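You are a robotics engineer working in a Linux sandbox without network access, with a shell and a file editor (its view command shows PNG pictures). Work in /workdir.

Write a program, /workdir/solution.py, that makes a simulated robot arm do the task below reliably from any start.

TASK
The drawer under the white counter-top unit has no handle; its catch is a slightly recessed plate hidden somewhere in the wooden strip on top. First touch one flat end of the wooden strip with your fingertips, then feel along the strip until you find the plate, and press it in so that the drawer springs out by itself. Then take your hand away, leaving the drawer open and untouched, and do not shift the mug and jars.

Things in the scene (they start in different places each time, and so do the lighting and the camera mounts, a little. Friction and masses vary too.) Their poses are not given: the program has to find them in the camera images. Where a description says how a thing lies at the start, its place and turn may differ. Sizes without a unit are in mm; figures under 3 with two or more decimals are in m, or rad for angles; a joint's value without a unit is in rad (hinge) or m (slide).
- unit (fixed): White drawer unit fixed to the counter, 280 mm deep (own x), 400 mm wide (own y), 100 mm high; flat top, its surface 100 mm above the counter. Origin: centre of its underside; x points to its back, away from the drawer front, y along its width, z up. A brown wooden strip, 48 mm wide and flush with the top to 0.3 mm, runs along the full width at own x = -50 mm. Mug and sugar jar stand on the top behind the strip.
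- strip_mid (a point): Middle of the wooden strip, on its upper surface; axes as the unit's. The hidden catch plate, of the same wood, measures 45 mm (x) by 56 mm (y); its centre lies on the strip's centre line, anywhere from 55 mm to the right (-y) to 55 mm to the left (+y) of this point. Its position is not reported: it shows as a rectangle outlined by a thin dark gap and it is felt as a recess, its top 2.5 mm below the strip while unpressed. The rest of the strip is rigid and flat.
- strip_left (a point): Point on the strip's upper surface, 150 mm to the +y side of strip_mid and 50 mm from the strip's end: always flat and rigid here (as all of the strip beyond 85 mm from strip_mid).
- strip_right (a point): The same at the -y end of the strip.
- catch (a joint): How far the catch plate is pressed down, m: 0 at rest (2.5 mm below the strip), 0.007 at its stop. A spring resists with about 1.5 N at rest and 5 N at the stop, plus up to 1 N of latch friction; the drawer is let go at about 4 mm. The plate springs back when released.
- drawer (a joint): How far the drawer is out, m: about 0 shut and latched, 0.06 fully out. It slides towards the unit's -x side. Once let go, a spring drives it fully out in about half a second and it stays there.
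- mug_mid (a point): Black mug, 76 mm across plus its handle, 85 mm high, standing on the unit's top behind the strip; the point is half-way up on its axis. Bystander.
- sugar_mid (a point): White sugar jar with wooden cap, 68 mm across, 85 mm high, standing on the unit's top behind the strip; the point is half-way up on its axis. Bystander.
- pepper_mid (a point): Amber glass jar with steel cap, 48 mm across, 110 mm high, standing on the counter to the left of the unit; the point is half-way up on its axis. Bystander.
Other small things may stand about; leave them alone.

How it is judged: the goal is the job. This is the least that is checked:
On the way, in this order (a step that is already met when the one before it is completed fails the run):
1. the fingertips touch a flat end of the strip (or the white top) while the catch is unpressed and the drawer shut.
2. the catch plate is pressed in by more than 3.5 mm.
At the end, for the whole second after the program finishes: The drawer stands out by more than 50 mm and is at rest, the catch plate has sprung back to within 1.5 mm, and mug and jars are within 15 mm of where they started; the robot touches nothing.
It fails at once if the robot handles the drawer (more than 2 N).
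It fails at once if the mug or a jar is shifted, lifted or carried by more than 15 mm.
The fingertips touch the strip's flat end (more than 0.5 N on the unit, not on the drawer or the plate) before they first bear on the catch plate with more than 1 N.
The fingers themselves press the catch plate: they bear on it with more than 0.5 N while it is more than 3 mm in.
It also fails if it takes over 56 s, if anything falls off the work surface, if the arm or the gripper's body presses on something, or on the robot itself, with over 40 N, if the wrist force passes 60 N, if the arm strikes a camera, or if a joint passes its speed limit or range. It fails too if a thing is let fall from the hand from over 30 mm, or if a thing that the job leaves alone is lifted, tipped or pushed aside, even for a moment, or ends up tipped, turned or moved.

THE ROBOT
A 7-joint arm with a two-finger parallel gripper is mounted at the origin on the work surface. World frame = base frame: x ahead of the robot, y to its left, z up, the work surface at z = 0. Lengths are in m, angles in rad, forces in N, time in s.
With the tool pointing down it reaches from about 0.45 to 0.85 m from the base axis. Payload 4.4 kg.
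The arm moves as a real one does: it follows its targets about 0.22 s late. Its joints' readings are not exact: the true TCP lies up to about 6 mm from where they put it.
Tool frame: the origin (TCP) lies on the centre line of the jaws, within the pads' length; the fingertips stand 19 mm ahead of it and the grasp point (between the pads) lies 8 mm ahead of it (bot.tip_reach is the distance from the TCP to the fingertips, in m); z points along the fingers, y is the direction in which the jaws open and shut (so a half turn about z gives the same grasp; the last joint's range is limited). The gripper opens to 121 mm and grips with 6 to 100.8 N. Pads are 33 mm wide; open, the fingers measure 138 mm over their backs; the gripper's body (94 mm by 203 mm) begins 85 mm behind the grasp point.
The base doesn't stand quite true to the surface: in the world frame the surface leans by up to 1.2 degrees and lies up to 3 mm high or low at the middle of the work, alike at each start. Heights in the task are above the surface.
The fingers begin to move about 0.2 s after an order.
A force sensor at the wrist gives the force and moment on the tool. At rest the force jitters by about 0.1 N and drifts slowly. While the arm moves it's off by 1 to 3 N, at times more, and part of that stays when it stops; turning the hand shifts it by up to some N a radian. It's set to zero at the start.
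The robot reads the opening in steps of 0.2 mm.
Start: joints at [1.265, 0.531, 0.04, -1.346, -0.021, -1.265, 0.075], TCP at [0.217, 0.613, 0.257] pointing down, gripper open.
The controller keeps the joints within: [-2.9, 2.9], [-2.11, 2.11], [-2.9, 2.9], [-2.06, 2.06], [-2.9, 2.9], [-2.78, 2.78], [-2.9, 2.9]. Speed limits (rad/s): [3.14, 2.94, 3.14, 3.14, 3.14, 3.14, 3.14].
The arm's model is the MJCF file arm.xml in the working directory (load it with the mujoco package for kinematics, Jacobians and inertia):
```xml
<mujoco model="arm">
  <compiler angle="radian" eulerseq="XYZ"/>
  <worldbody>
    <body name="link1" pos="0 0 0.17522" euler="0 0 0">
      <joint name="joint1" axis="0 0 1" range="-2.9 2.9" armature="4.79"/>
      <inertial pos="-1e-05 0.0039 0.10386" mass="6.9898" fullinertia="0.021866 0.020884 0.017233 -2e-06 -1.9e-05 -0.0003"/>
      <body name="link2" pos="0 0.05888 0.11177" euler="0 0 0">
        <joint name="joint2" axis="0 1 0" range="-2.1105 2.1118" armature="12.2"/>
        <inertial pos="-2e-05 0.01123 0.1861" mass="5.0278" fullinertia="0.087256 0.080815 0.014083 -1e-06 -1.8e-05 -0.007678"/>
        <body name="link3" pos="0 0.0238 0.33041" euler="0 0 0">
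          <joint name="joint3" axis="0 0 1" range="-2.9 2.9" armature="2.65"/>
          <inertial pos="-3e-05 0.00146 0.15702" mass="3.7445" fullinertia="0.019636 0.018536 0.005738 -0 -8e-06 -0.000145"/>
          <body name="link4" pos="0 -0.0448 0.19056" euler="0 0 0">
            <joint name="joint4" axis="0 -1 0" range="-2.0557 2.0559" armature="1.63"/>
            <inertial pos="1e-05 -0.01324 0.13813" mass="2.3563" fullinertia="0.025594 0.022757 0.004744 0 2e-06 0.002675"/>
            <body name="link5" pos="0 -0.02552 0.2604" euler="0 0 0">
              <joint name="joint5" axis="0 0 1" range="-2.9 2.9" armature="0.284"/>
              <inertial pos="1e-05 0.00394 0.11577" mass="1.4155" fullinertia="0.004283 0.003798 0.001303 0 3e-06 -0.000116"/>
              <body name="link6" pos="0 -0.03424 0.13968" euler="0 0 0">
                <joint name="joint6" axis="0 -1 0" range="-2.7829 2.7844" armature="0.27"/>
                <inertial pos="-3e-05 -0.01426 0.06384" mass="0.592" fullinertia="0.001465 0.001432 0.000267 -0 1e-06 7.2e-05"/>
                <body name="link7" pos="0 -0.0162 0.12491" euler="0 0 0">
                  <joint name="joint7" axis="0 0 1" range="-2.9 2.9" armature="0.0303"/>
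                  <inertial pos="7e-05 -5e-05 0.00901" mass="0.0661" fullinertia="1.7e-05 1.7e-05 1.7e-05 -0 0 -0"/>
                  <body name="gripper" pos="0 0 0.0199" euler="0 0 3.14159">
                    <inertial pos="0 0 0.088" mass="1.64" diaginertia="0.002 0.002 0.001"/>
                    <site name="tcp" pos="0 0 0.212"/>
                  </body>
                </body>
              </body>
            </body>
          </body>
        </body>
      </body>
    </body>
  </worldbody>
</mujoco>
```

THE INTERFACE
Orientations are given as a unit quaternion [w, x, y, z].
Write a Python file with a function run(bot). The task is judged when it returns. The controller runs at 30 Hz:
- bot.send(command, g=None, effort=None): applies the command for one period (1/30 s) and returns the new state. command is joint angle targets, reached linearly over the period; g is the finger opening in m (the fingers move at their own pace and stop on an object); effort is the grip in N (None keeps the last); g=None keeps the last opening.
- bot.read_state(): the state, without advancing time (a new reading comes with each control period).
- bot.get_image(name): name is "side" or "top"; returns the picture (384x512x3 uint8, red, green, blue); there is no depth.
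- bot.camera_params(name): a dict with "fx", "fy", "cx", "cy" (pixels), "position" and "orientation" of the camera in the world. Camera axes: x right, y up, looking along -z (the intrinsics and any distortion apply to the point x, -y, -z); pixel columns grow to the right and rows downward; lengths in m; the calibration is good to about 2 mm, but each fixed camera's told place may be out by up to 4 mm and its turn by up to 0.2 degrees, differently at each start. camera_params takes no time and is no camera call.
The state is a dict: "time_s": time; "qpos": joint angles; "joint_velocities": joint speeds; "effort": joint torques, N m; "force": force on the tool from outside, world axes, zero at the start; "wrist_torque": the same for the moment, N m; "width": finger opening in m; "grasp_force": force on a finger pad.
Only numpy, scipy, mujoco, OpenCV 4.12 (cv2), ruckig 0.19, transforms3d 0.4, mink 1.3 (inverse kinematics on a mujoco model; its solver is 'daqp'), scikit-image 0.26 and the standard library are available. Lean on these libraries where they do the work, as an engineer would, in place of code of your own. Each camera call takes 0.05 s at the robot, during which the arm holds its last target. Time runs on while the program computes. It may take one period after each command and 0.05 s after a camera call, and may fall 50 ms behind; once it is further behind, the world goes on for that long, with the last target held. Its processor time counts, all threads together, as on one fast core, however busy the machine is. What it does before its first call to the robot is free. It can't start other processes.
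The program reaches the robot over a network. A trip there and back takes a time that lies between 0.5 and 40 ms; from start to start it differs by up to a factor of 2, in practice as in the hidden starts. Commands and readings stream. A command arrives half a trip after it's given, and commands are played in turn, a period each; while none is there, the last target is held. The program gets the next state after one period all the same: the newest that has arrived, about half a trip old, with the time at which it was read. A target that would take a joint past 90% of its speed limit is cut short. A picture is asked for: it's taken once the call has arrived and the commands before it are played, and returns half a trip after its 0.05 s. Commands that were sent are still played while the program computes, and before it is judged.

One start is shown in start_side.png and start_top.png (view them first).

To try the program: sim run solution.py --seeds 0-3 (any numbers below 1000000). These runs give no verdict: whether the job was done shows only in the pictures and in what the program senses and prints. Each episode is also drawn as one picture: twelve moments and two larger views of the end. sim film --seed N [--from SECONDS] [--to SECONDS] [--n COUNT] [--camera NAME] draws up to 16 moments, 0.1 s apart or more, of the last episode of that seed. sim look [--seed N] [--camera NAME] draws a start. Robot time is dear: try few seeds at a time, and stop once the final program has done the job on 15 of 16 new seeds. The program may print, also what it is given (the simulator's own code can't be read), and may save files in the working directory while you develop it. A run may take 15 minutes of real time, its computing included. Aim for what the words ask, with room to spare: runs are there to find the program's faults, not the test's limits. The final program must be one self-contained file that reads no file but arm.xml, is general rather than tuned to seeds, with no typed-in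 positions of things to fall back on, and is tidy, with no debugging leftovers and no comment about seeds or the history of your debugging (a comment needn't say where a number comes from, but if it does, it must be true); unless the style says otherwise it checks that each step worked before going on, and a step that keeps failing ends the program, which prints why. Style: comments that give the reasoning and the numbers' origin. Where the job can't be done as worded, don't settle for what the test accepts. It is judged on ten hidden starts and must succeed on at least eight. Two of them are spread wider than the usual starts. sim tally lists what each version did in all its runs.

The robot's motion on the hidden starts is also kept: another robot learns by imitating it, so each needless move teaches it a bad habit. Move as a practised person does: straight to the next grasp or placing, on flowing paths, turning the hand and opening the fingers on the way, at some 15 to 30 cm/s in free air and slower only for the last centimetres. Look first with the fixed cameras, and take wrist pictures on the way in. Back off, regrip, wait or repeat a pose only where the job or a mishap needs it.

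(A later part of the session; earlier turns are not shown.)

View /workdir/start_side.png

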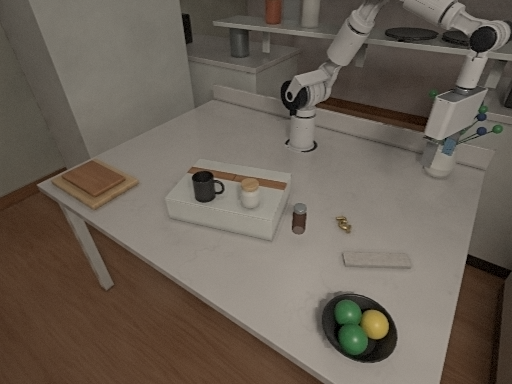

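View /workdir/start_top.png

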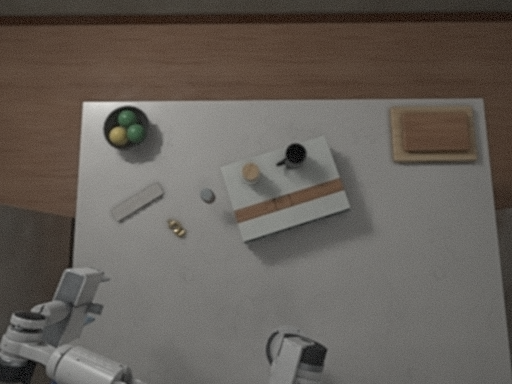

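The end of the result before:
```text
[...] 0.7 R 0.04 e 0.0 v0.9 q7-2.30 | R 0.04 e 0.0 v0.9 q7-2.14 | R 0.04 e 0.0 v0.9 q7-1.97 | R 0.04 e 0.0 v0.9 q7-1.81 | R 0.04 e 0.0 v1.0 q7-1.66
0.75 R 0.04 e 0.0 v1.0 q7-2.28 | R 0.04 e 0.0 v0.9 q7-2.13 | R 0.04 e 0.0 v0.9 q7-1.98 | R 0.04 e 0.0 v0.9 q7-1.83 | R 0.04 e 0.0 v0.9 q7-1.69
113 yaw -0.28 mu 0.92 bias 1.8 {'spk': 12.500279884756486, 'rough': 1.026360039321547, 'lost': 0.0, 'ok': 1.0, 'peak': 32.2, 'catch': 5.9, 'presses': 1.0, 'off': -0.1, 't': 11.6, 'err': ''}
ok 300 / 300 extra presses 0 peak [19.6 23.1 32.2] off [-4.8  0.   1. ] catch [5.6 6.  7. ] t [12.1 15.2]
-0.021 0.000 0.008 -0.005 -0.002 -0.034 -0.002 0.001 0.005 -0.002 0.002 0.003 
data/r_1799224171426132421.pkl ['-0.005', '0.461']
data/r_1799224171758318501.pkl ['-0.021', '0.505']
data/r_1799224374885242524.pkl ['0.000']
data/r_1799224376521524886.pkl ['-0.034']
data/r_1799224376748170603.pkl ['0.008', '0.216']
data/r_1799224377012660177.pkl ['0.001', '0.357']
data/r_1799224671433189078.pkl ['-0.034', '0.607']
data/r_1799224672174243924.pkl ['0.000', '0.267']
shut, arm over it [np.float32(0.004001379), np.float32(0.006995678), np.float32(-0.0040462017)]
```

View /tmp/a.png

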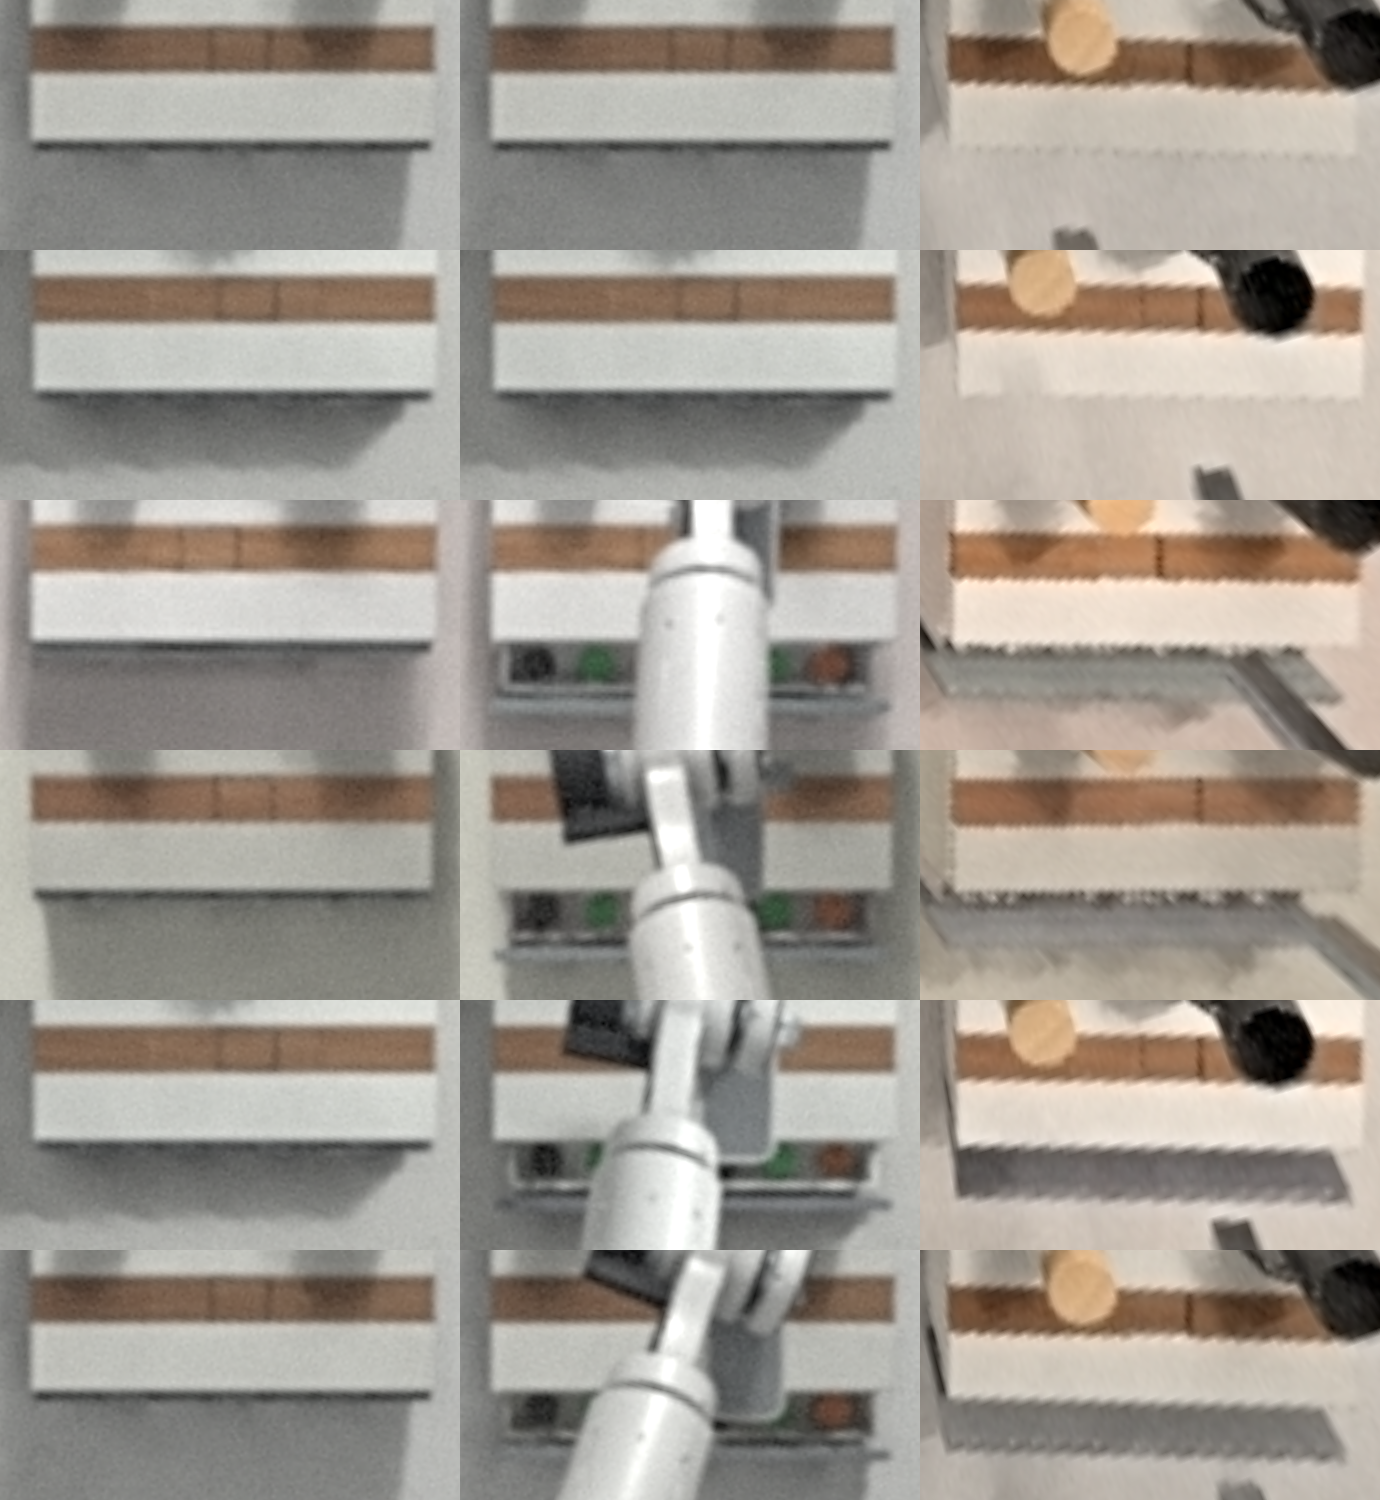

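```bash
cd /workdir; cat solution.py; sim tally
```

```text
"""Open the handle-less drawer by finding its catch plate by touch.

The top camera finds the wooden strip. The shut fingers land on one flat end,
slide along it under a light load until they drop into the plate's recess,
press the plate in and lift away. The top camera then confirms the drawer.

Fingertip positions are given in the strip's frame: origin at strip_mid, x to
the unit's back, y to its left, z up. Units are m, s, N and rad.
"""
from collections import deque
from itertools import product

import cv2
import mink
import mujoco
import numpy as np
from ruckig import InputParameter, OutputParameter, Ruckig, Synchronization, Trajectory
from scipy.interpolate import BPoly
from scipy.spatial.transform import Rotation, Slerp
from scipy.stats import siegelslopes
from transforms3d.quaternions import quat2mat

DT = 1 / 30

# From the task description.
TOP_HEIGHT = 0.100
STRIP_LENGTH, STRIP_WIDTH = 0.400, 0.048
FRONT_X = -0.090           # the unit's front: half its 280 mm less the strip's 50 mm
FLAT_END_Y = 0.150         # strip_left and strip_right
PLATE_RANGE = 0.055        # the plate's centre is at most this far from strip_mid
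RECESS = 0.0025
CATCH_RELEASE, CATCH_STOP = 0.004, 0.007

# The shut fingertips measure about 33 by 17 mm. With the jaws across the strip
# they have 14 mm to spare on either side of the 45 mm plate (6 mm the other way
# round, which is less than the camera's and the arm's errors together).
# The gripper's body then reaches back to the mug and jar and is only 11 mm
# higher than they are, so the hand leans to the front: 6 degrees draws the
# body's back edge in by 10 mm and raises it by as much. 2 degrees, for a unit
# very close to the base, still clears them by about 5 mm with the plate pressed.
LEANS = np.radians([6, 2])

# Measured on this arm.
ARM_DELAY = 0.25           # from a command to the reading that shows it
STIFFNESS = 9000.0         # N/m, fingertips against the strip
FREE_TRAVEL = 0.027        # from dropping into the recess to meeting its far wall

# The top's height is uncertain by 6 mm (arm) + 3 mm (surface) + 5 mm (its lean over 0.25 m).
HEIGHT_DOUBT = 0.014
# Sideways, at worst: 6 mm (arm) + 4 mm (camera's place) + 5 mm (its turn).
SIDE_DOUBT = 0.015
AIR_SPEED = 0.28
# The arm runs on after it is told to stop, so a landing adds about
# STIFFNESS * ARM_DELAY * TOUCH_SPEED = 16 N to the force at which it is noticed.
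TOUCH_SPEED = 0.007
# At this speed the same delay and the braking carry the fingers about half of
# FREE_TRAVEL past the edge, so they come to rest over the plate's middle.
SLIDE_SPEED = 0.035
PRESS_SPEED = 0.012
# Well above the force sensor's error (1 to 3 N) and the joints' friction.
SLIDE_FORCE = 6.0
# The plate resists with 6 N at most; twice that is something rigid.
RIGID_FORCE = 12.0
# Above any landing, and well under the wrist's limit of 60 N.
ALARM_FORCE = 40.0
# After a miss: less than the 14 mm to spare, so that no line over the plate is skipped.
SIDESTEP = 0.010
# At the end the fingertips are higher than the mug and jar (85 mm).
CLEAR_HEIGHT = 0.11


class Failure(Exception):
    """A step did not work; the message says why."""


# ---------------------------------------------------------------- seeing

def take_picture(bot, frames=2):
    """Top picture, averaged against the camera's noise."""
    return np.mean([bot.get_image("top") for _ in range(frames)], axis=0, dtype=np.float32)


def sample(picture, camera, points):
    """What the picture shows at a 2-D grid of world points."""
    local = (points - camera["position"]) @ quat2mat(camera["orientation"])
    column = camera["cx"] - camera["fx"] * local[..., 0] / local[..., 2]
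    row = camera["cy"] + camera["fy"] * local[..., 1] / local[..., 2]
    return cv2.remap(picture, column.astype(np.float32), row.astype(np.float32), cv2.INTER_LINEAR)


def grid(xs, ys, z):
    x, y = np.meshgrid(xs, ys, indexing="ij")
    return np.dstack([x, y, np.full_like(x, z)])


def brownness(colours):
    """Red less blue as a share of the brightness, which shadows hardly change."""
    return (colours[..., 0] - colours[..., 2]) / (colours.sum(axis=-1) + 1)


class Strip:
    """The strip's frame in the world."""

    def __init__(self, middle, yaw):
        self.middle, self.yaw = np.append(middle, TOP_HEIGHT), yaw
        self.axes = Rotation.from_euler("z", yaw).as_matrix()

    def to_world(self, points):
        return self.middle + points @ self.axes.T

    def from_world(self, points):
        return (points - self.middle) @ self.axes


def find_strip(picture, camera):
    """The strip's frame, or None if the picture shows no such thing."""
    brown = brownness(cv2.GaussianBlur(picture, (0, 0), 0.7))

    # Coarse: slide a bar of the strip's size over the plane of the unit's top, at every
    # turn that faces the robot. It must be browner than both of its flanks, which rules
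    # out the floor and the cutting board even where they adjoin the strip in the picture.
    cell = 0.005
    cells = grid(np.arange(0.1, 1.0, cell), np.arange(-0.9, 0.9, cell), 0.0)
    bar = (round(STRIP_LENGTH / cell) + 1, round(STRIP_WIDTH / cell) - 1)  # odd, so centred
    flank = round(STRIP_WIDTH / cell) + 1
    best, strip = 0.03, None  # the wood is 0.1 or more browner than the white top
    for yaw in np.radians(np.arange(-60, 61, 3)):
        points = Strip([0, 0], yaw).to_world(cells)
        mean = cv2.blur(sample(brown, camera, points), bar)
        contrast = mean[flank:-flank] - np.maximum(mean[:-2 * flank], mean[2 * flank:])
        row, column = np.unravel_index(contrast.argmax(), contrast.shape)
        if contrast[row, column] > best:
            best, strip = contrast[row, column], Strip(points[row + flank, column, :2], yaw)
    if strip is None:
        return None

    # Fine: a line through the middles of the cross-sections. The place along the
    # strip need not be refined, as the plate is found by touch.
    xs, ys = np.linspace(-0.045, 0.045, 61), np.linspace(-0.17, 0.17, 35)
    for _ in range(2):
        sections = sample(brown, camera, strip.to_world(grid(xs, ys, 0.0)))
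        wood = np.maximum(sections - (sections.max(axis=0) + sections.min(axis=0)) / 2, 0)
        wood = np.minimum(wood, wood.max(axis=0) / 2) + 1e-9  # so that the grain has no say
        slope, shift = siegelslopes(xs @ wood / wood.sum(axis=0), ys)
        strip = Strip(strip.to_world(np.array([shift, 0, 0]))[:2], strip.yaw - np.arctan(slope))
    return strip


def rim_contrast(picture, camera, strip):
    """How strongly the white rim of the drawer's front shows where it is when fully out.

    Seen from above it is a thin bright line 47 mm ahead of the unit, beside the dark
    inside of the drawer. The forearm hides part of it, so the better end counts.
    """
    light = np.log(picture.mean(axis=-1) + 1)
    xs = FRONT_X - np.arange(0.025, 0.0665, 0.001)
    contrasts = []
    for side in (1, -1):
        band = sample(light, camera, strip.to_world(grid(xs, side * np.linspace(0.08, 0.17, 30), -0.01)))
        ridge = band[7:-7] - np.maximum(band[:-14], band[14:])
        contrasts.append(np.median(ridge, axis=1).max())
    return max(contrasts)


# ---------------------------------------------------------------- moving

class Arm:
    """Steers the fingertips in the strip's frame and reports what they feel."""

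    SWING_JOINT = 2  # joint 3, which swings the elbow sideways

    def __init__(self, bot, model, strip):
        self.bot, self.strip = bot, strip
        self.state = bot.read_state()
        self.sensed = mink.Configuration(model, self.state["qpos"])
        self.planned = mink.Configuration(model, self.state["qpos"])
        self.hand_task = mink.FrameTask("tcp", "site", position_cost=1.0, orientation_cost=0.3)
        # The seventh freedom is fixed by giving joint 3 a target of its own.
        self.swing_task = mink.PostureTask(model, cost=0.02 * np.eye(7)[self.SWING_JOINT])
        self.limits = [mink.ConfigurationLimit(model, min_distance_from_limits=0.02)]
        self.joint_limits = np.abs(model.jnt_range).min(axis=1)
        self.force_zero = np.zeros(3)

        # What is being commanded: the hand's attitude, the elbow's swing and, in the
        # motion generator, the fingertips' position.
        self.attitude = self.sensed.get_transform_frame_to_world("tcp", "site").rotation().as_matrix()
        self.swing = self.state["qpos"][self.SWING_JOINT]
        self.generator, self.motion, self.next = Ruckig(3, DT), InputParameter(3), OutputParameter(3)
        self.motion.current_position = list(self.tip)
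        self.motion.synchronization = Synchronization.No  # the height must react on its own
        self.motion.max_acceleration = [0.3, 0.3, 0.8]
        self.motion.max_jerk = [6.0, 6.0, 40.0]

    @property
    def tip(self):
        """Where the joint readings put the fingertips."""
        pose = self.sensed.get_transform_frame_to_world("tcp", "site")
        return self.strip.from_world(pose.apply(np.array([0, 0, self.bot.tip_reach])))

    @property
    def force(self):
        return self.state["force"] @ self.strip.axes - self.force_zero

    def solve(self, tip, attitude, swing, iterations=2):
        """Joint angles for a fingertip pose, continuing from the last solution."""
        tcp = self.strip.to_world(np.asarray(tip)) - self.bot.tip_reach * attitude[:, 2]
        self.hand_task.set_target(
            mink.SE3.from_rotation_and_translation(mink.SO3.from_matrix(attitude), tcp))
        self.swing_task.set_target(np.full(7, swing))
        for _ in range(iterations):
            velocity = mink.solve_ik(self.planned, [self.hand_task, self.swing_task], DT,
                                     "daqp", damping=1e-6, limits=self.limits)
            self.planned.integrate_inplace(velocity, DT)
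        return self.planned.q

    def choose_posture(self, side):
        """The hand's attitude and the elbow's swing for a slide from one side, or None.

        Close to the base the elbow would have to bend past its limit; swinging it out
        sideways brings the hand up to 10 cm nearer at the same bend. The least swing
        that will do is taken, and the hand's other half turn or the smaller lean only
        if there is none.
        """
        start = self.planned.q
        for lean, turn, swing in product(LEANS, (np.pi / 2, -np.pi / 2),
                                         np.arange(self.swing, -1.5, -0.15)):
            # Pointing down, jaws across the strip, fingertips leading towards the back.
            attitude = self.strip.axes @ Rotation.from_euler("xzy", [np.pi, turn, -lean]).as_matrix()
            fits = self.reaches_strip(side, attitude, swing)
            self.planned.update(start)
            if fits:
                return attitude, swing
        return None

    def reaches_strip(self, side, attitude, swing):
        """Rehearse the way to the strip and along it; True if no joint nears its limit."""
        turn = Slerp([0, 1], Rotation.from_matrix([self.attitude, attitude]))
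        for share in np.linspace(0.2, 1, 5):
            self.solve(self.aim + share * ([0, side * FLAT_END_Y, 0] - self.aim), turn(share).as_matrix(),
                       self.swing + share * (swing - self.swing))
        for y in side * np.linspace(FLAT_END_Y, -PLATE_RANGE - SIDE_DOUBT, 5):
            q = self.solve([0, y, -HEIGHT_DOUBT], attitude, swing, iterations=4)
            miss = np.linalg.norm(self.hand_task.compute_error(self.planned))
            if miss > 1e-3 or np.any(np.abs(q) > self.joint_limits - 0.05):
                return False
        return True

    def command(self):
        """Send the current aim for one period; the fingers are always told to be shut."""
        self.state = self.bot.send(self.solve(self.aim, self.attitude, self.swing), g=0.0)
        self.sensed.update(self.state["qpos"])

    def steer(self, target, vertical=SLIDE_SPEED):
        """One period of smooth motion towards a target, with a top speed for up and down."""
        self.motion.target_position = list(target)
        self.motion.max_velocity = [SLIDE_SPEED, SLIDE_SPEED, vertical]
        self.generator.update(self.motion, self.next)
        self.next.pass_to_input(self.motion)
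        self.command()

    @property
    def aim(self):
        """The fingertip position last commanded."""
        return np.array(self.motion.current_position)

    def move_to(self, target):
        """Move through free air and return when the fingertips have arrived."""
        for _ in range(round(3 / DT)):
            self.steer(target, vertical=0.2)
            if np.linalg.norm(self.tip - target) < 0.002:
                return

    def move_to_height(self, z):
        self.move_to(np.append(self.aim[:2], z))

    def swoop_to(self, goal, attitude, last_swing):
        """One arc from the start that ends going straight down at TOUCH_SPEED."""
        start = self.tip
        # Leaving level and arriving from above keeps the fingers over the pepper jar.
        knots = [start, start + [0.5, 0.5, 0] * (goal - start), goal + [0, 0, 0.07], goal]
        path = BPoly(np.array(knots)[:, None], [0, 1])
        shares = np.linspace(0, 1, 400)
        lengths = np.append(0, np.cumsum(np.linalg.norm(np.diff(path(shares), axis=0), axis=1)))

        pace, timing = InputParameter(1), Trajectory(1)
        pace.target_position, pace.target_velocity = [lengths[-1]], [TOUCH_SPEED]
        pace.max_velocity, pace.max_acceleration, pace.max_jerk = [AIR_SPEED], [0.5], [2.5]
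        Ruckig(1).calculate(pace, timing)

        turn = Slerp([0, 1], Rotation.from_matrix([self.attitude, attitude]))
        first_swing = self.swing
        for t in np.linspace(0, timing.duration, int(timing.duration / DT) + 1)[1:]:
            done = timing.at_time(t)[0][0]
            share = min(done / (0.95 * lengths[-1]), 1.0)  # the turn ends before the landing
            blend = share**2 * (3 - 2 * share)
            self.attitude = turn(blend).as_matrix()
            self.swing = first_swing + blend * (last_swing - first_swing)
            self.motion.current_position = list(path(np.interp(done, lengths, shares)))
            self.command()
            if np.linalg.norm(self.force) > RIGID_FORCE:
                raise Failure("the hand ran into something on its way to the strip")
        self.motion.current_velocity = [0, 0, -TOUCH_SPEED]


# ---------------------------------------------------------------- the job

def approach_flat_end(arm):
    """Bring the fingertips over the end of the strip from which they slide best.

    Pushed away from the base, the fingers' drag bends the arm into the strip and they
    wedge and hop; drawn towards it, the drag lightens them. So the slide starts at the
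    end farther from the base. The arm is not symmetric: when the ends are about as
    far as each other, it slides more smoothly from the right.
    """
    x, y = arm.strip.middle[:2]
    better = 1 if arm.strip.yaw - np.arctan2(y, x) < -0.15 else -1
    for side in (better, -better):
        posture = arm.choose_posture(side)
        if posture is not None:
            arm.swoop_to(np.array([0, side * FLAT_END_Y, HEIGHT_DOUBT]), *posture)
            return
    raise Failure("the strip is out of the arm's reach")


def touch_down(arm):
    """Lower the fingertips until they meet the top, and zero the force on the way."""
    floor = np.append(arm.aim[:2], -HEIGHT_DOUBT - 0.004)
    # The sensor's error drifts slowly, while a landing gains 2.5 N in a period or two.
    recent = deque([arm.force], maxlen=9)
    for _ in range(round(6 / DT)):  # the way down to the floor takes under 5 s
        arm.steer(floor, vertical=TOUCH_SPEED)
        free = np.median(recent, axis=0)
        if arm.force[2] - free[2] > 2.5:
            arm.force_zero += free
            return
        recent.append(arm.force)
    raise Failure("felt no surface where the camera shows the strip")


def ease_off(arm):
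    """Shed the load of a landing without leaving the surface.

    The fingertips grip the wood (friction about 1) and would stick under it.
    """
    # The joints' friction holds the load until the target is slightly above the surface.
    target = np.append(arm.aim[:2], arm.tip[2] + 0.0005)
    for step in range(round(2 / DT)):
        arm.steer(target + [0, 0, 0.001 * step * DT])
        if step * DT > ARM_DELAY and arm.force[2] < RIGID_FORCE:
            return
    raise Failure("could not take the load off the fingertips")


def feel_for_recess(arm, x, direction):
    """Slide along the line x and return the spot where the strip fell away.

    Returns None if the fingertips pass all of the plate's range without a drop.
    """
    # The fingertips drop in half of FREE_TRAVEL before the plate's centre.
    first_y = -direction * (PLATE_RANGE + FREE_TRAVEL / 2 + SIDE_DOUBT)
    last_y = direction * (PLATE_RANGE + SIDE_DOUBT)
    ease_off(arm)
    # The target is held this far below the fingertips' own height. They thus follow
    # the top's slope at a steady load, and sink as soon as nothing carries them.
    bite = 0.0003
    firm = deque([arm.tip], maxlen=6)  # the last few spots that carried the load
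    for _ in range(round(10 / DT)):  # the longest slide takes under 7 s
        tip, load = arm.tip, arm.force[2]
        unloaded = load < SLIDE_FORCE / 3
        if not unloaded:
            firm.append(tip)
        # The load alone can mislead: it also fades while a joint reverses against its
        # friction. So the fingertips must have sunk too, or else have sunk a long way.
        surface = np.median(firm, axis=0)[2]
        if (tip[1] - first_y) * direction > 0 and surface - tip[2] > (0.0004 if unloaded else 0.001):
            return np.array([x, firm[-1][1], surface])
        if (last_y - tip[1]) * direction < 0.002:
            return None
        if np.linalg.norm(arm.force) > ALARM_FORCE:
            break
        # A gentle PI control of the load; with the arm's delay, higher gains make it hop.
        excess = load - SLIDE_FORCE
        bite -= 0.0003 * min(excess, SLIDE_FORCE) * DT
        arm.steer([x, last_y, min(tip[2], firm[-1][2]) - bite + 0.3 * excess / STIFFNESS])
    raise Failure("the fingers jammed while sliding along the strip")


def press(arm, spot):
    """Press at a spot on the strip's surface; True if it gave way as the catch does."""
    # The arm yields 0.5 mm to the spring, so this ends 1 mm short of the plate's stop.
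    target = spot - [0, 0, RECESS + CATCH_STOP - 0.0005]
    for _ in range(round(3 / DT)):
        depth = spot[2] - arm.tip[2]
        if depth > RECESS + CATCH_RELEASE + 0.001:
            return True
        if arm.force[2] > (RIGID_FORCE if depth > RECESS / 2 else SLIDE_FORCE):
            break
        # Gently, until the fingertips are surely below the strip's rigid surface.
        arm.steer(target, vertical=PRESS_SPEED if depth > RECESS / 2 else TOUCH_SPEED)
    return False


def find_and_press_plate(arm):
    """Feel along the strip and press the plate; return the spot above it."""
    x, direction = 0.0, -np.sign(arm.aim[1])
    # With the hand leaning, the front finger is the lower one and does the feeling.
    for _ in range(5):
        edge = feel_for_recess(arm, x, direction)
        if edge is None:
            # Most likely it ran in front of the plate: come back on a line further back.
            x, direction = (SIDESTEP if x <= 0 else -SIDESTEP), -direction
            continue
        spot = edge + [0, direction * FREE_TRAVEL / 2, 0]
        if press(arm, spot):
            return spot
        if arm.tip[2] < spot[2] - 0.0005:
            # It is in the recess, but the back finger stands on the rim.
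            x = spot[0] = x - SIDESTEP
            arm.move_to_height(spot[2] + 0.002)
            arm.move_to(spot + [0, 0, 0.002])
            if press(arm, spot):
                return spot
    raise Failure("found nothing along the strip that gives way like the catch plate")


def look_for_strip(bot, camera):
    for _ in range(3):
        strip = find_strip(take_picture(bot), camera)
        if strip is not None:
            return strip
    raise Failure("the top camera does not show the wooden strip")


def open_drawer(bot, camera, arm):
    approach_flat_end(arm)
    touch_down(arm)
    spot = find_and_press_plate(arm)
    for second_try in (False, True):
        if second_try:
            arm.move_to_height(spot[2] + 0.003)
            press(arm, spot - [0, 0, 0.0015])  # this time right to the stop
        # Lifting takes longer than the half second that the drawer needs.
        arm.move_to_height(CLEAR_HEIGHT)
        # The rim measures about 0.5 with the drawer out and about 0 with it shut.
        if rim_contrast(take_picture(bot), camera, arm.strip) > 0.12:
            return
    raise Failure("the plate was pressed twice, but the camera does not show the drawer out")


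def run(bot):
    model = mujoco.MjModel.from_xml_path("arm.xml")
    camera = bot.camera_params("top")
    arm = None
    try:
        arm = Arm(bot, model, look_for_strip(bot, camera))
        open_drawer(bot, camera, arm)
        print("Done: the drawer is out and the hand is clear.")
    except Failure as reason:
        print(f"Stopped: {reason}.")
        if arm is not None and arm.aim[2] < CLEAR_HEIGHT - 0.002:
            arm.move_to_height(CLEAR_HEIGHT)
version 1, grab.py: 12 runs, on seeds 0-11; peak wrist force 0 N, highest fall 0 mm, largest shift of a thing to be left alone 0 mm
version 2, exp1.py: 1 runs, on seeds 0; peak wrist force 22 N, highest fall 0 mm, largest shift of a thing to be left alone 0 mm
version 3, dev.py: 2 runs, on seeds 0-1; peak wrist force 26 N, highest fall 0 mm, largest shift of a thing to be left alone 0 mm
version 4, dev.py: 4 runs, on seeds 2-5; peak wrist force 47 N, highest fall 0 mm, largest shift of a thing to be left alone 0 mm
version 5, dev.py: 2 runs, on seeds 3,5; peak wrist force 36 N, highest fall 0 mm, largest shift of a thing to be left alone 0 mm
The program as it stands hasn't run.
```

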